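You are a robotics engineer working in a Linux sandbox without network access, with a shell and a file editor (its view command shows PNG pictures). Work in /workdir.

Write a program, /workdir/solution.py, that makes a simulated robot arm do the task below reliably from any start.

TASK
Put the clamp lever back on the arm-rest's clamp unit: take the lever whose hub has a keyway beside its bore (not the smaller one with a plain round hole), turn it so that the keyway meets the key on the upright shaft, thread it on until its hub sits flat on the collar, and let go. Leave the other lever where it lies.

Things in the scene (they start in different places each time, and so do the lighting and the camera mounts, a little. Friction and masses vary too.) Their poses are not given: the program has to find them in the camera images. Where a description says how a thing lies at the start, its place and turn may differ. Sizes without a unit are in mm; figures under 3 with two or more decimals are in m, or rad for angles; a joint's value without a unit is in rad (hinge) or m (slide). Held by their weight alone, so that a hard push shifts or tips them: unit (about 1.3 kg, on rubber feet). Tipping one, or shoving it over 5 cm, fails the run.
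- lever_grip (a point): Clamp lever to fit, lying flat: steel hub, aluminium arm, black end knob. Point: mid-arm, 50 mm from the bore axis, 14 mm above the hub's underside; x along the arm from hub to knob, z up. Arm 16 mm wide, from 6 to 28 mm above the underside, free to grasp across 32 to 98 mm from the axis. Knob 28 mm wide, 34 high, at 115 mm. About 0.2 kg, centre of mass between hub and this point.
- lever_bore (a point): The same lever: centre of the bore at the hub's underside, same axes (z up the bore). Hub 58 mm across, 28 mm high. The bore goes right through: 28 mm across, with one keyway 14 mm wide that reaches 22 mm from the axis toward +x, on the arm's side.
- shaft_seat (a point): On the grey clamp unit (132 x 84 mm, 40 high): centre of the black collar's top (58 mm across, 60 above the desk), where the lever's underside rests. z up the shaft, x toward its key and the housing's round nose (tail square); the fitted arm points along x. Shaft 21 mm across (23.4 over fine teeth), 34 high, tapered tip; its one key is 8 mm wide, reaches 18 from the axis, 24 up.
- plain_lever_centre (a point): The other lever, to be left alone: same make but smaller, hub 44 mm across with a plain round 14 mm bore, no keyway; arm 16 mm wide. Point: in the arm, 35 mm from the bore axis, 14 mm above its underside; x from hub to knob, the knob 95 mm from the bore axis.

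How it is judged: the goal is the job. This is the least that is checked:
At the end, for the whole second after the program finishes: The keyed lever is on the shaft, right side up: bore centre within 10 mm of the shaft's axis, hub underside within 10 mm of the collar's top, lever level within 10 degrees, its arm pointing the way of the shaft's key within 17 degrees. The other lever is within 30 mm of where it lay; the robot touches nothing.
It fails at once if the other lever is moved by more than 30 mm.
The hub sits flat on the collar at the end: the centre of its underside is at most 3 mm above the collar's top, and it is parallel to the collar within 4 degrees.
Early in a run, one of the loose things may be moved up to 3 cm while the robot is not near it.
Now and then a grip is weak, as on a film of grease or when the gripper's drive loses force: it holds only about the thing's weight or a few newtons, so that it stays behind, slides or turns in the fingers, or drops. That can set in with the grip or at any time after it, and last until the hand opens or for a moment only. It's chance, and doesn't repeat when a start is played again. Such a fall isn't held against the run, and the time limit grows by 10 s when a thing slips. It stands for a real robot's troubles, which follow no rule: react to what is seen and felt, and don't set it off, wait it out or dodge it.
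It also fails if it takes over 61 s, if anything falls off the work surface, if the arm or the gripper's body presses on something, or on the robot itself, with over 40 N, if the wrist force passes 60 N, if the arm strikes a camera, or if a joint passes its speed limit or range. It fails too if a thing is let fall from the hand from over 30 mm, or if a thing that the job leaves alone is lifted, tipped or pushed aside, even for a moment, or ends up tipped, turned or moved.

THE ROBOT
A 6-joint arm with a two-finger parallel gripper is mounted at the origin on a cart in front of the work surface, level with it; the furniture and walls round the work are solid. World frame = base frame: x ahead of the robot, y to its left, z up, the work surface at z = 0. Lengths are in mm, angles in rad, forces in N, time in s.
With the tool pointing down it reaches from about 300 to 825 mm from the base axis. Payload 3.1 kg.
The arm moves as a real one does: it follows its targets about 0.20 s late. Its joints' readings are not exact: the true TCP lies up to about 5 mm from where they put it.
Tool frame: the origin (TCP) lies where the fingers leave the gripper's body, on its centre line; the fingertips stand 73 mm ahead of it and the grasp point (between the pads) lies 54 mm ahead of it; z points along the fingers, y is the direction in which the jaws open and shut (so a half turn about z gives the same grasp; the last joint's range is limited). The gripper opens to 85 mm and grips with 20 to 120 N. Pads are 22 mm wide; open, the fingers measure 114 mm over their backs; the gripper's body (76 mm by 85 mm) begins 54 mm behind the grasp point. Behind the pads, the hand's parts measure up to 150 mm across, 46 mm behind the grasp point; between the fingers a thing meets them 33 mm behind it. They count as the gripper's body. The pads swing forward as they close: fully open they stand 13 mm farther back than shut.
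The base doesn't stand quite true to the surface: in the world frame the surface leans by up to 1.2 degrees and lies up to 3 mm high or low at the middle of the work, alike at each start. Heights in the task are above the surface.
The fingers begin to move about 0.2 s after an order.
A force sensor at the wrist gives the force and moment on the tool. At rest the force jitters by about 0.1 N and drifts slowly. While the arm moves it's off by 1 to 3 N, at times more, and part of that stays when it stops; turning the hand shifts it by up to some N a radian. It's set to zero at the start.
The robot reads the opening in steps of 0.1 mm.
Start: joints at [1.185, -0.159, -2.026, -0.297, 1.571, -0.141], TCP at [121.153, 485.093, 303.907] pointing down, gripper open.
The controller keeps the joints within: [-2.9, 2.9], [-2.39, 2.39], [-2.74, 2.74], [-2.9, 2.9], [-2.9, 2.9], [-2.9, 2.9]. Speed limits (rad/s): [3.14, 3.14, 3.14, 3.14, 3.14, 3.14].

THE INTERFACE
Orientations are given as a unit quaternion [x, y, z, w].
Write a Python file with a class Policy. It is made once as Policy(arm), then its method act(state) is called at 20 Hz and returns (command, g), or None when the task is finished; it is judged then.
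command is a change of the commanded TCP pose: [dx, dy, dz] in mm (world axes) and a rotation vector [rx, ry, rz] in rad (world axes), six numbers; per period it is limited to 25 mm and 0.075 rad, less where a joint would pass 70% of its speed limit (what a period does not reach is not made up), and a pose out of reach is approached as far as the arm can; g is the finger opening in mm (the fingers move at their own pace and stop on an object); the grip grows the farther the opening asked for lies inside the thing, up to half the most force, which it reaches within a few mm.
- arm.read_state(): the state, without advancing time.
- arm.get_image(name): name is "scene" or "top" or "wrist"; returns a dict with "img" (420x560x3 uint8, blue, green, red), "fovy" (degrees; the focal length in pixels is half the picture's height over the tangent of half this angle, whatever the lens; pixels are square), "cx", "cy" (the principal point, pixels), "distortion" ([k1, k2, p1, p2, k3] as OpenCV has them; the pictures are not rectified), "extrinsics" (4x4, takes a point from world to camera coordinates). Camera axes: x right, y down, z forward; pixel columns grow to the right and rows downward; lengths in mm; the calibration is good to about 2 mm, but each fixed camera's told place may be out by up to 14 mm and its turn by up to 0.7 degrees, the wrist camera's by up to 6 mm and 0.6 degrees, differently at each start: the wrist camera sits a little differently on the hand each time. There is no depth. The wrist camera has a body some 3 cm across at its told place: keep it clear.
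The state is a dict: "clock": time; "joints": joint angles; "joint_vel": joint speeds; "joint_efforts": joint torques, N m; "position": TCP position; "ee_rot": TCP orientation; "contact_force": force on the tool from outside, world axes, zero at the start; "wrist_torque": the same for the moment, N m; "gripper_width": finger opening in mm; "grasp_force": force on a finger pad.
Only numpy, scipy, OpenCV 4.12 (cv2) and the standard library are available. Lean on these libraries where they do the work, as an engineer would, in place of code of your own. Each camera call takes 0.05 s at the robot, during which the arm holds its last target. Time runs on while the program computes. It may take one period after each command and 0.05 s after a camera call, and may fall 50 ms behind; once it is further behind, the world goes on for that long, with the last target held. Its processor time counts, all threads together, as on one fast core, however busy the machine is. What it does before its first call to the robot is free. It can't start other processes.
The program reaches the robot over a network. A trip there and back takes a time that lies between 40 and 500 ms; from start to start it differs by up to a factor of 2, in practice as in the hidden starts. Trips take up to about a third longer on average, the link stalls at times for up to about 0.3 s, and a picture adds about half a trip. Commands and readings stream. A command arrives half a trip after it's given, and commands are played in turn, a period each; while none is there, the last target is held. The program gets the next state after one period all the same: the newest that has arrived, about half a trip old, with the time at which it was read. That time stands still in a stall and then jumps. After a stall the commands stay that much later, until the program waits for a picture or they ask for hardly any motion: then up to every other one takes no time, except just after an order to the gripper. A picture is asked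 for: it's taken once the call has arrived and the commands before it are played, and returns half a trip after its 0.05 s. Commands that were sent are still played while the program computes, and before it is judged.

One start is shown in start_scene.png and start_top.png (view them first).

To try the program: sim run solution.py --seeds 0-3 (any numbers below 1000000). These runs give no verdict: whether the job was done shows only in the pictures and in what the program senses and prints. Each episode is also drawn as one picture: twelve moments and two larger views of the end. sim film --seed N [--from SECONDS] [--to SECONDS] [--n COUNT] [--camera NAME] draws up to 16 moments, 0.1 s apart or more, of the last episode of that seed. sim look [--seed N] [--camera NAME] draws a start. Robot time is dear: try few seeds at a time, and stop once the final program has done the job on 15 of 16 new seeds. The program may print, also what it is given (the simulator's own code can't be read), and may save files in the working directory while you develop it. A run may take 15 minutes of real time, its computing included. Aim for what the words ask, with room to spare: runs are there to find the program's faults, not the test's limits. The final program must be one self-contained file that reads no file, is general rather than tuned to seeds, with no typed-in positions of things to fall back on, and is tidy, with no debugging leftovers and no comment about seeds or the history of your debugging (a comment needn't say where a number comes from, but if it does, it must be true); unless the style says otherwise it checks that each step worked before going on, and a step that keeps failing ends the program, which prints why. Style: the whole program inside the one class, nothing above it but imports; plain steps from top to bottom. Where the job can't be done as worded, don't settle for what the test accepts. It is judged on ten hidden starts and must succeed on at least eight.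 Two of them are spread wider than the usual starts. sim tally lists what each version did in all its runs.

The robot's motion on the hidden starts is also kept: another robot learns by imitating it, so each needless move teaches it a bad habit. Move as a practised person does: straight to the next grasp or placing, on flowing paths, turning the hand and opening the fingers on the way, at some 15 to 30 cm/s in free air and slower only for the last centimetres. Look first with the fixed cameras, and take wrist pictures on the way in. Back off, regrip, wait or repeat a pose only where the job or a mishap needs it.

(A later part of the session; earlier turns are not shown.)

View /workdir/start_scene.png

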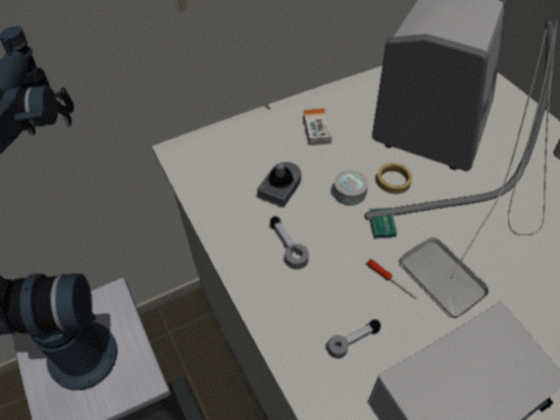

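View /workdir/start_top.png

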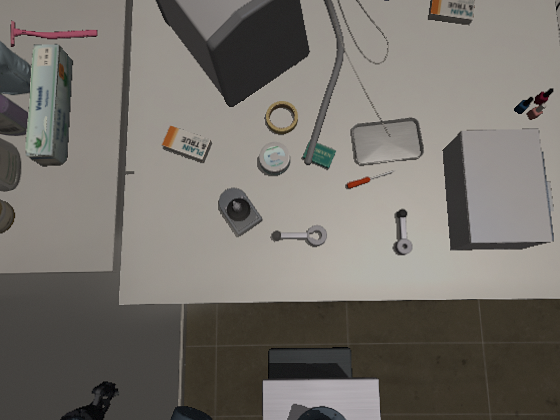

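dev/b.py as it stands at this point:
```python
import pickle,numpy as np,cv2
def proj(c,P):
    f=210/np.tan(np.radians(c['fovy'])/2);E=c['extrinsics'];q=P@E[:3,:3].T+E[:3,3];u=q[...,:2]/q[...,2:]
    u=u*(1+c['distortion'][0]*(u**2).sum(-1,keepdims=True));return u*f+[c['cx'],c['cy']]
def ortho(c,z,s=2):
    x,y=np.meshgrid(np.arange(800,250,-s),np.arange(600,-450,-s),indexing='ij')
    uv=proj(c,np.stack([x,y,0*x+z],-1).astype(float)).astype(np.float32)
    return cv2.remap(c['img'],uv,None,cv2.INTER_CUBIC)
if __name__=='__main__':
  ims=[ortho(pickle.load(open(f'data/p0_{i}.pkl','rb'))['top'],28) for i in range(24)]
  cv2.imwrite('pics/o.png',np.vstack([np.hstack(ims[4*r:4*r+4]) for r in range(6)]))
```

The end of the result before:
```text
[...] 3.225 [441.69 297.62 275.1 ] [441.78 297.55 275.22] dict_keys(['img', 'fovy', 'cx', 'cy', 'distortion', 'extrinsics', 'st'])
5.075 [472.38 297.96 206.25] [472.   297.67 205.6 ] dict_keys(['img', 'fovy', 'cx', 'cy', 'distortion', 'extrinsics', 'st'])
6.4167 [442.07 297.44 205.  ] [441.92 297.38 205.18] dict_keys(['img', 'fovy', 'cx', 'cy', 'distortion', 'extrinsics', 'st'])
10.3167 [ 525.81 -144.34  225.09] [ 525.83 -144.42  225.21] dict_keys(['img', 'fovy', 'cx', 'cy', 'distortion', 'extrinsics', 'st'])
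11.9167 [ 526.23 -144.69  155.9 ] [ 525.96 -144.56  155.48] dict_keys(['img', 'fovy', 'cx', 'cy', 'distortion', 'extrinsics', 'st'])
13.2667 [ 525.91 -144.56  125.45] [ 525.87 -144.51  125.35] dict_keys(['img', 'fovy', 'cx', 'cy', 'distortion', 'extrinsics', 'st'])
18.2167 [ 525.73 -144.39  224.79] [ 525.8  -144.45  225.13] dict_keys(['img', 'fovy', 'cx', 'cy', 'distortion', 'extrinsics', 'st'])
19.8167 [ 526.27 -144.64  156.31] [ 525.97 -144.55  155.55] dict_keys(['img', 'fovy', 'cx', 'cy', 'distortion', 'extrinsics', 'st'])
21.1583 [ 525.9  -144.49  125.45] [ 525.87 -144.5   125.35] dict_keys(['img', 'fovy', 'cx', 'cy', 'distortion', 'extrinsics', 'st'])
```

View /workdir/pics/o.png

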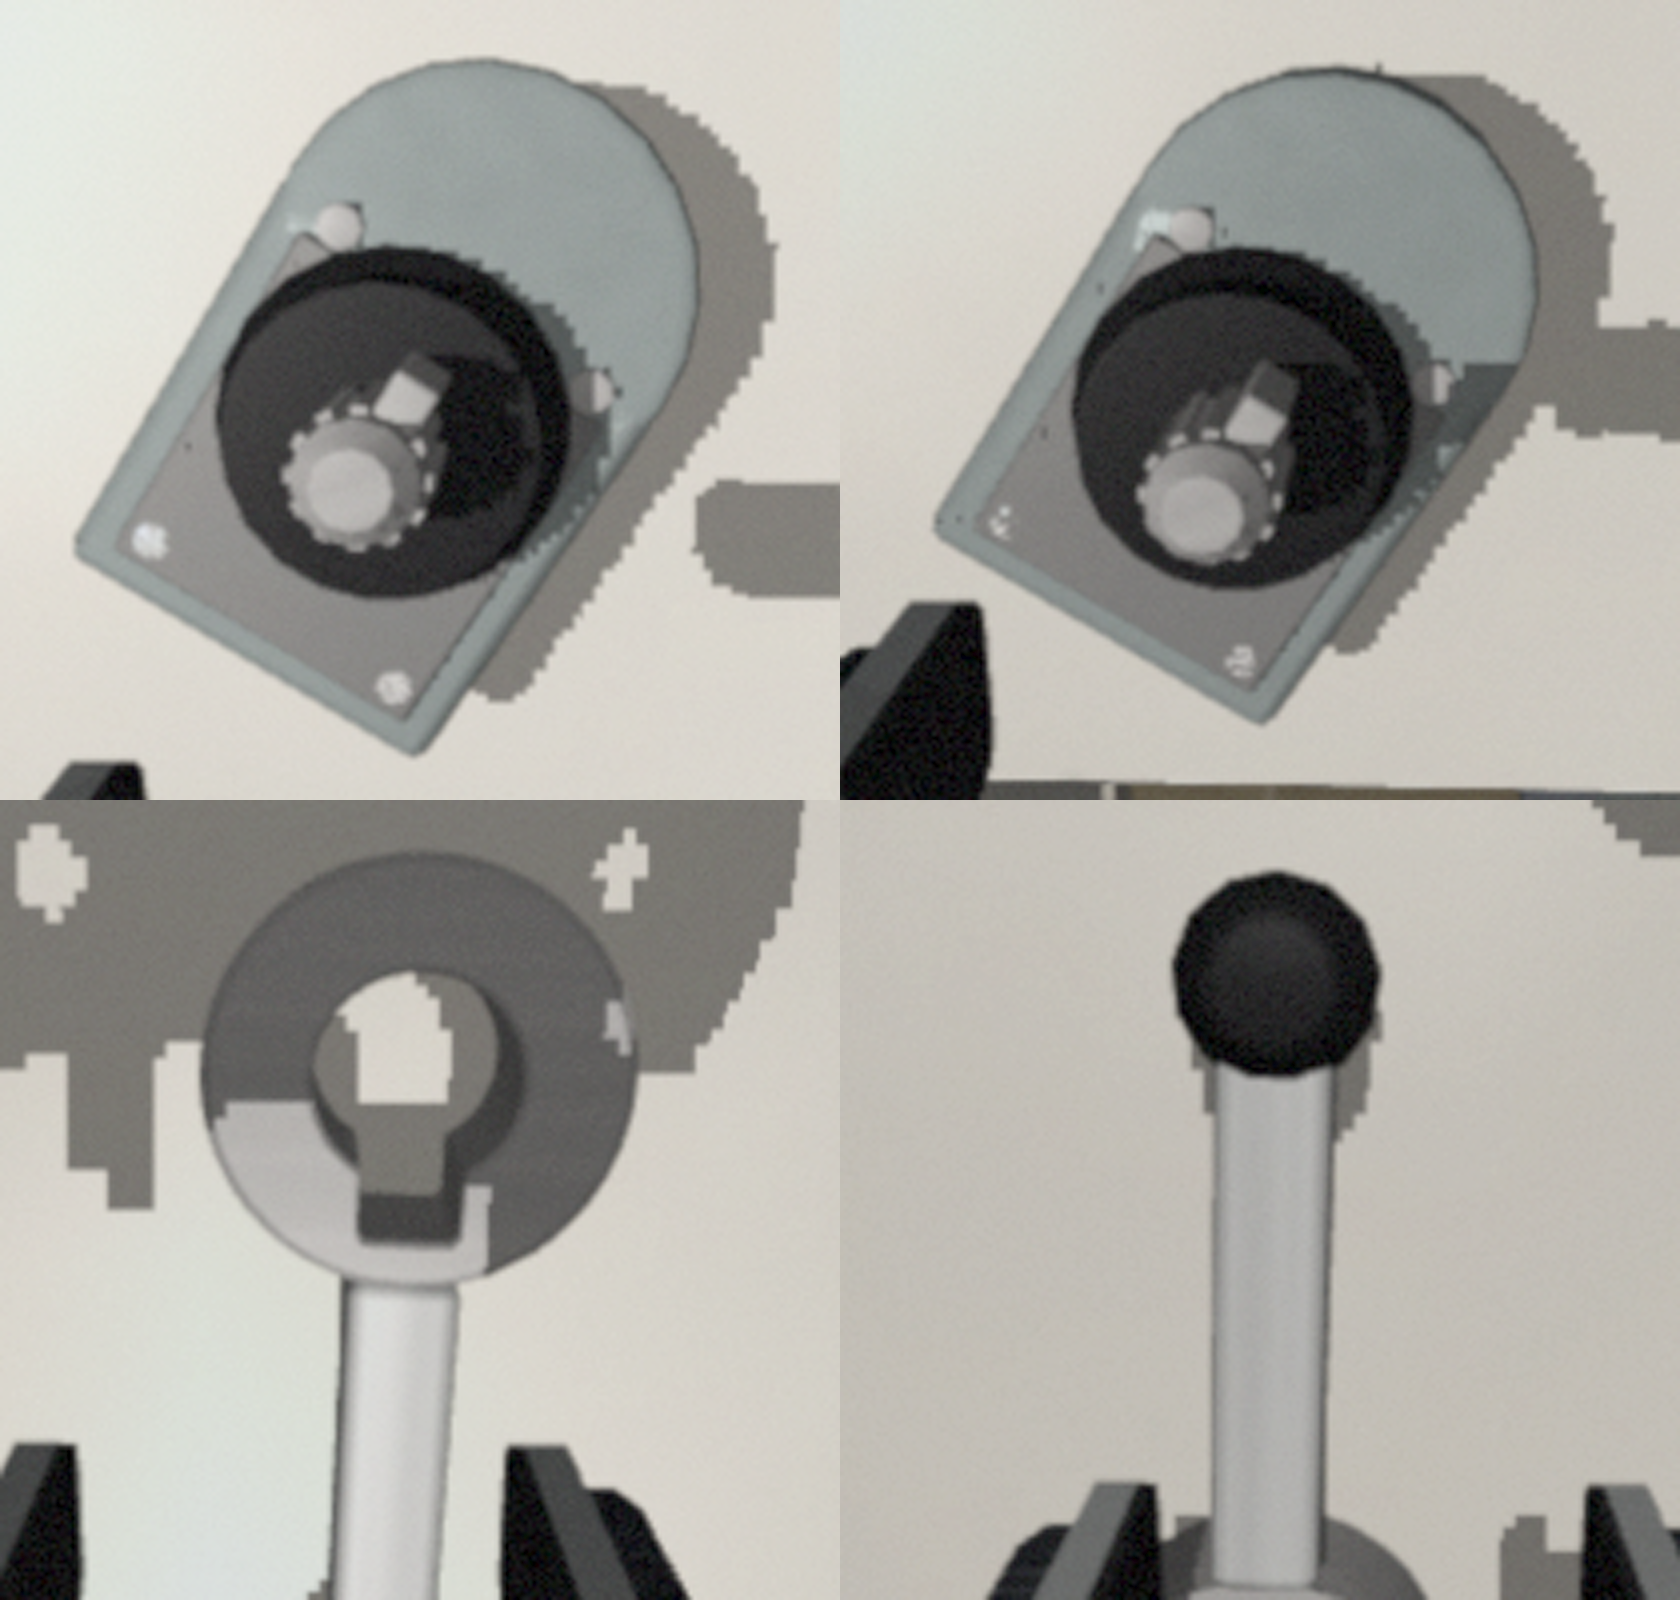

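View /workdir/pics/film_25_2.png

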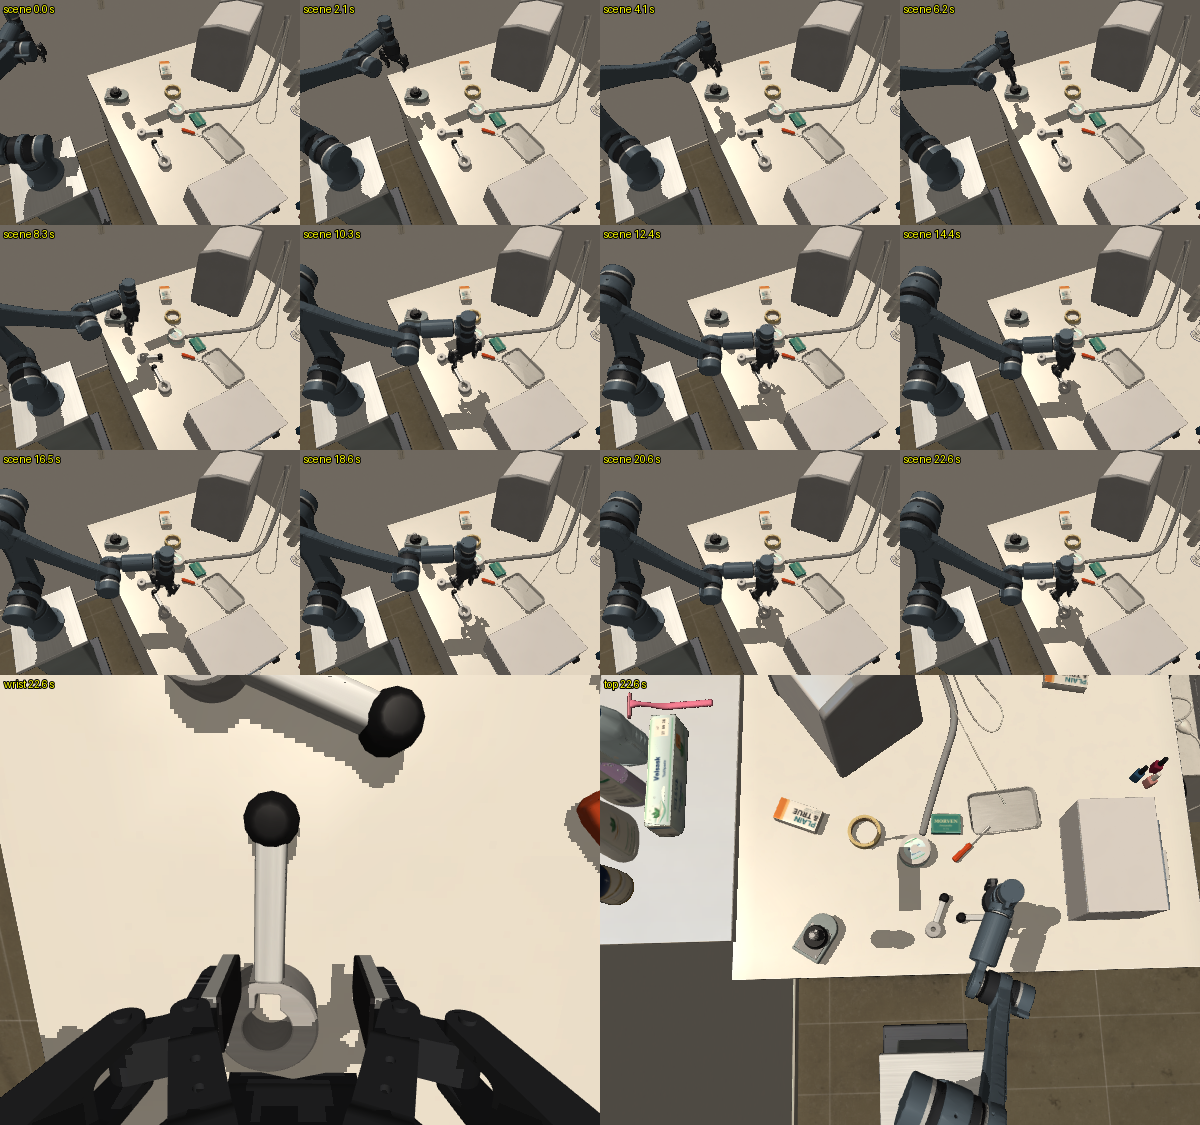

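```bash
cd /workdir; cat > dev/d.py <<'E'
import pickle,cv2,numpy as np,sys
sys.path.insert(0,'dev')
from b import proj
np.set_printoptions(precision=2,suppress=True,linewidth=220)
l,p=pickle.load(open('data/p1.pkl','rb'))
def ray(c,uv):
    f=210/np.tan(np.radians(c['fovy'])/2);K=np.array([[f,0,c['cx']],[0,f,c['cy']],[0,0,1]])
    u=cv2.undistortPoints(np.array([[uv]],float),K,c['distortion'])[0,0];T=np.linalg.inv(c['extrinsics'])
    d=T[:3,:3]@[*u,1];return T[:3,3],d/np.linalg.norm(d)
def tri(*a):
    A=0;b=0
    for c,uv in a:
        o,d=ray(c,uv);M=np.eye(3)-np.outer(d,d);A=A+M;b=b+M@o
    return np.linalg.solve(A,b)
def on(c,uv,z):
    o,d=ray(c,uv);return o+d*(z-o[2])/d[2]
d=pickle.load(open('data/p0_0.pkl','rb'))
print('tube end',tri((d['top'],(305,149)),(d['scene'],(364,221))))
print('box top far-left corner',tri((d['top'],(459,117)),(d['scene'],(494,311))))
print('box top near-left corner',tri((d['top'],(467,236)),(d['scene'],(366,382))))
print('box base',on(d['top'],(441,128),0),on(d['top'],(448,236),0))
print('desk',on(d['top'],(116,291),0),on(d['top'],(550,284),0))
for z in (40,60,94): print(z,on(p[2],(150+350/4,80+490/4),z),on(p[1],(150+(1203-840)/4,120+515/4),z))
print(tri((p[2],(150+350/4,80+490/4)),(p[1],(150+(1203-840)/4,120+515/4)),(p[0],(293,195))))
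ims=[]
for k,z in[(2,40),(2,60),(1,40),(1,60)]:
    c=p[k];a=-0.585;x,y=np.meshgrid(np.arange(90,-70,-.2),np.arange(70,-70,-.2),indexing='ij')
    s=on(c,[(150+350/4,80+490/4),(150+(1203-840)/4,120+515/4)][2-k],94)
    P=np.stack([s[0]+x*np.cos(a)-y*np.sin(a),s[1]+x*np.sin(a)+y*np.cos(a),0*x+z],-1)
    im=cv2.remap(c['img'],proj(c,P).astype(np.float32),None,cv2.INTER_CUBIC);im=(255*(im/255)**.6).astype(np.uint8)
    for g in range(0,800,50): im[g,::4]=(0,0,255); im[::4,min(g,699)]=(0,0,255)
    ims.append(im)
cv2.imwrite('pics/o.png',np.vstack([np.hstack(ims[:2]),np.hstack(ims[2:])]))
im=cv2.resize(p[4]['img'][240:420,150:410],None,fx=5,fy=5,interpolation=cv2.INTER_CUBIC);cv2.imwrite('pics/o2.png',(255*(im/255)**.6).astype(np.uint8))
E
python3 dev/d.py
```

View /workdir/pics/o.png

View /workdir/pics/o2.png

```text
tube end [772.25  30.89  -6.19]
box top far-left corner [ 801.81 -371.72  151.27]
box top near-left corner [ 491.93 -368.78  154.44]
box base [ 813.88 -370.72    0.  ] [ 490.15 -368.79    0.  ]
desk [351.84 575.16   0.  ] [ 350.02 -643.18    0.  ]
40 [452.28 329.52  40.  ] [445.17 329.58  40.  ]
60 [457.27 326.6   60.  ] [453.29 326.71  60.  ]
94 [465.76 321.66  94.  ] [467.08 321.83  94.  ]
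[476.   311.47 140.79]
```

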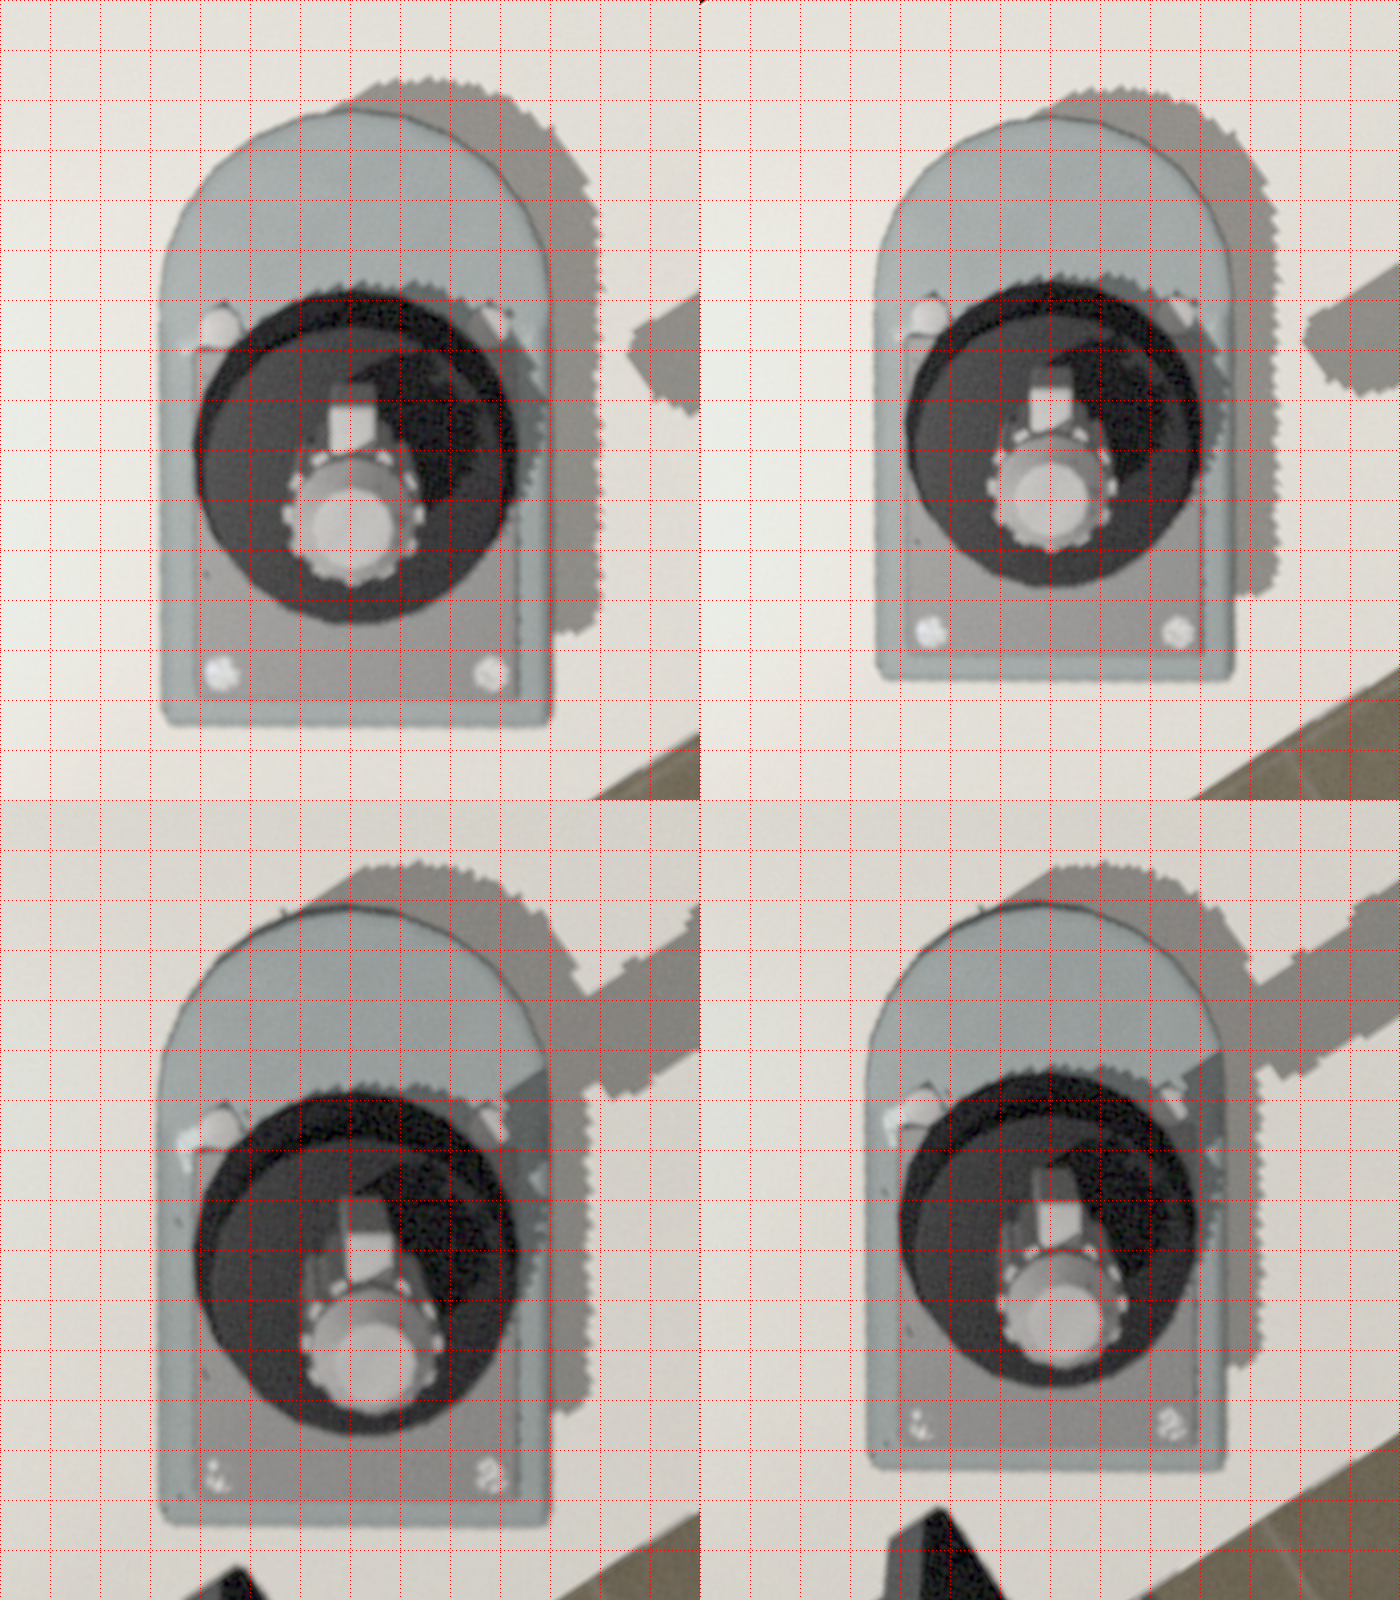

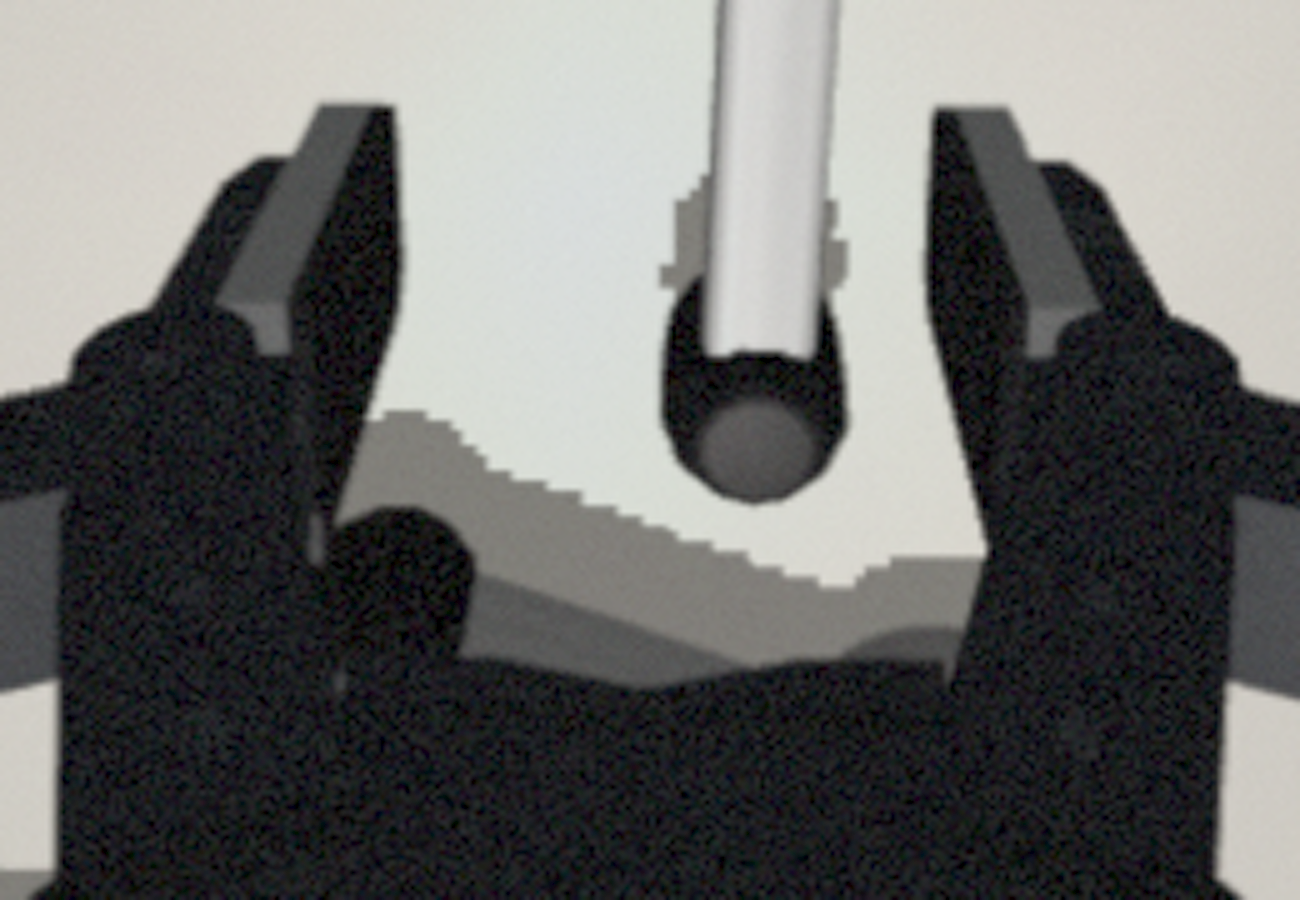

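```bash
cd /workdir; python3 -c "
import pickle,cv2,numpy as np
im=[pickle.load(open(f'data/p0_{i}.pkl','rb'))['wrist']['img'][245:385,80:480] for i in range(24)]
cv2.imwrite('pics/o.png',(255*(np.vstack([np.hstack(im[4*r:4*r+4]) for r in range(6)])/255)**.6).astype(np.uint8))
l,p=pickle.load(open('data/p1.pkl','rb'))
a=cv2.resize(im[0],None,fx=4,fy=4,interpolation=cv2.INTER_CUBIC)
b=cv2.resize(p[8]['img'][0:140,160:560],None,fx=4,fy=4,interpolation=cv2.INTER_CUBIC)
c=cv2.resize(p[3]['img'][240:380,100:500],None,fx=4,fy=4,interpolation=cv2.INTER_CUBIC)
cv2.imwrite('pics/o2.png',(255*(np.vstack([a,b,c])/255)**.6).astype(np.uint8))
"
```

View /workdir/pics/o.png

View /workdir/pics/o2.png

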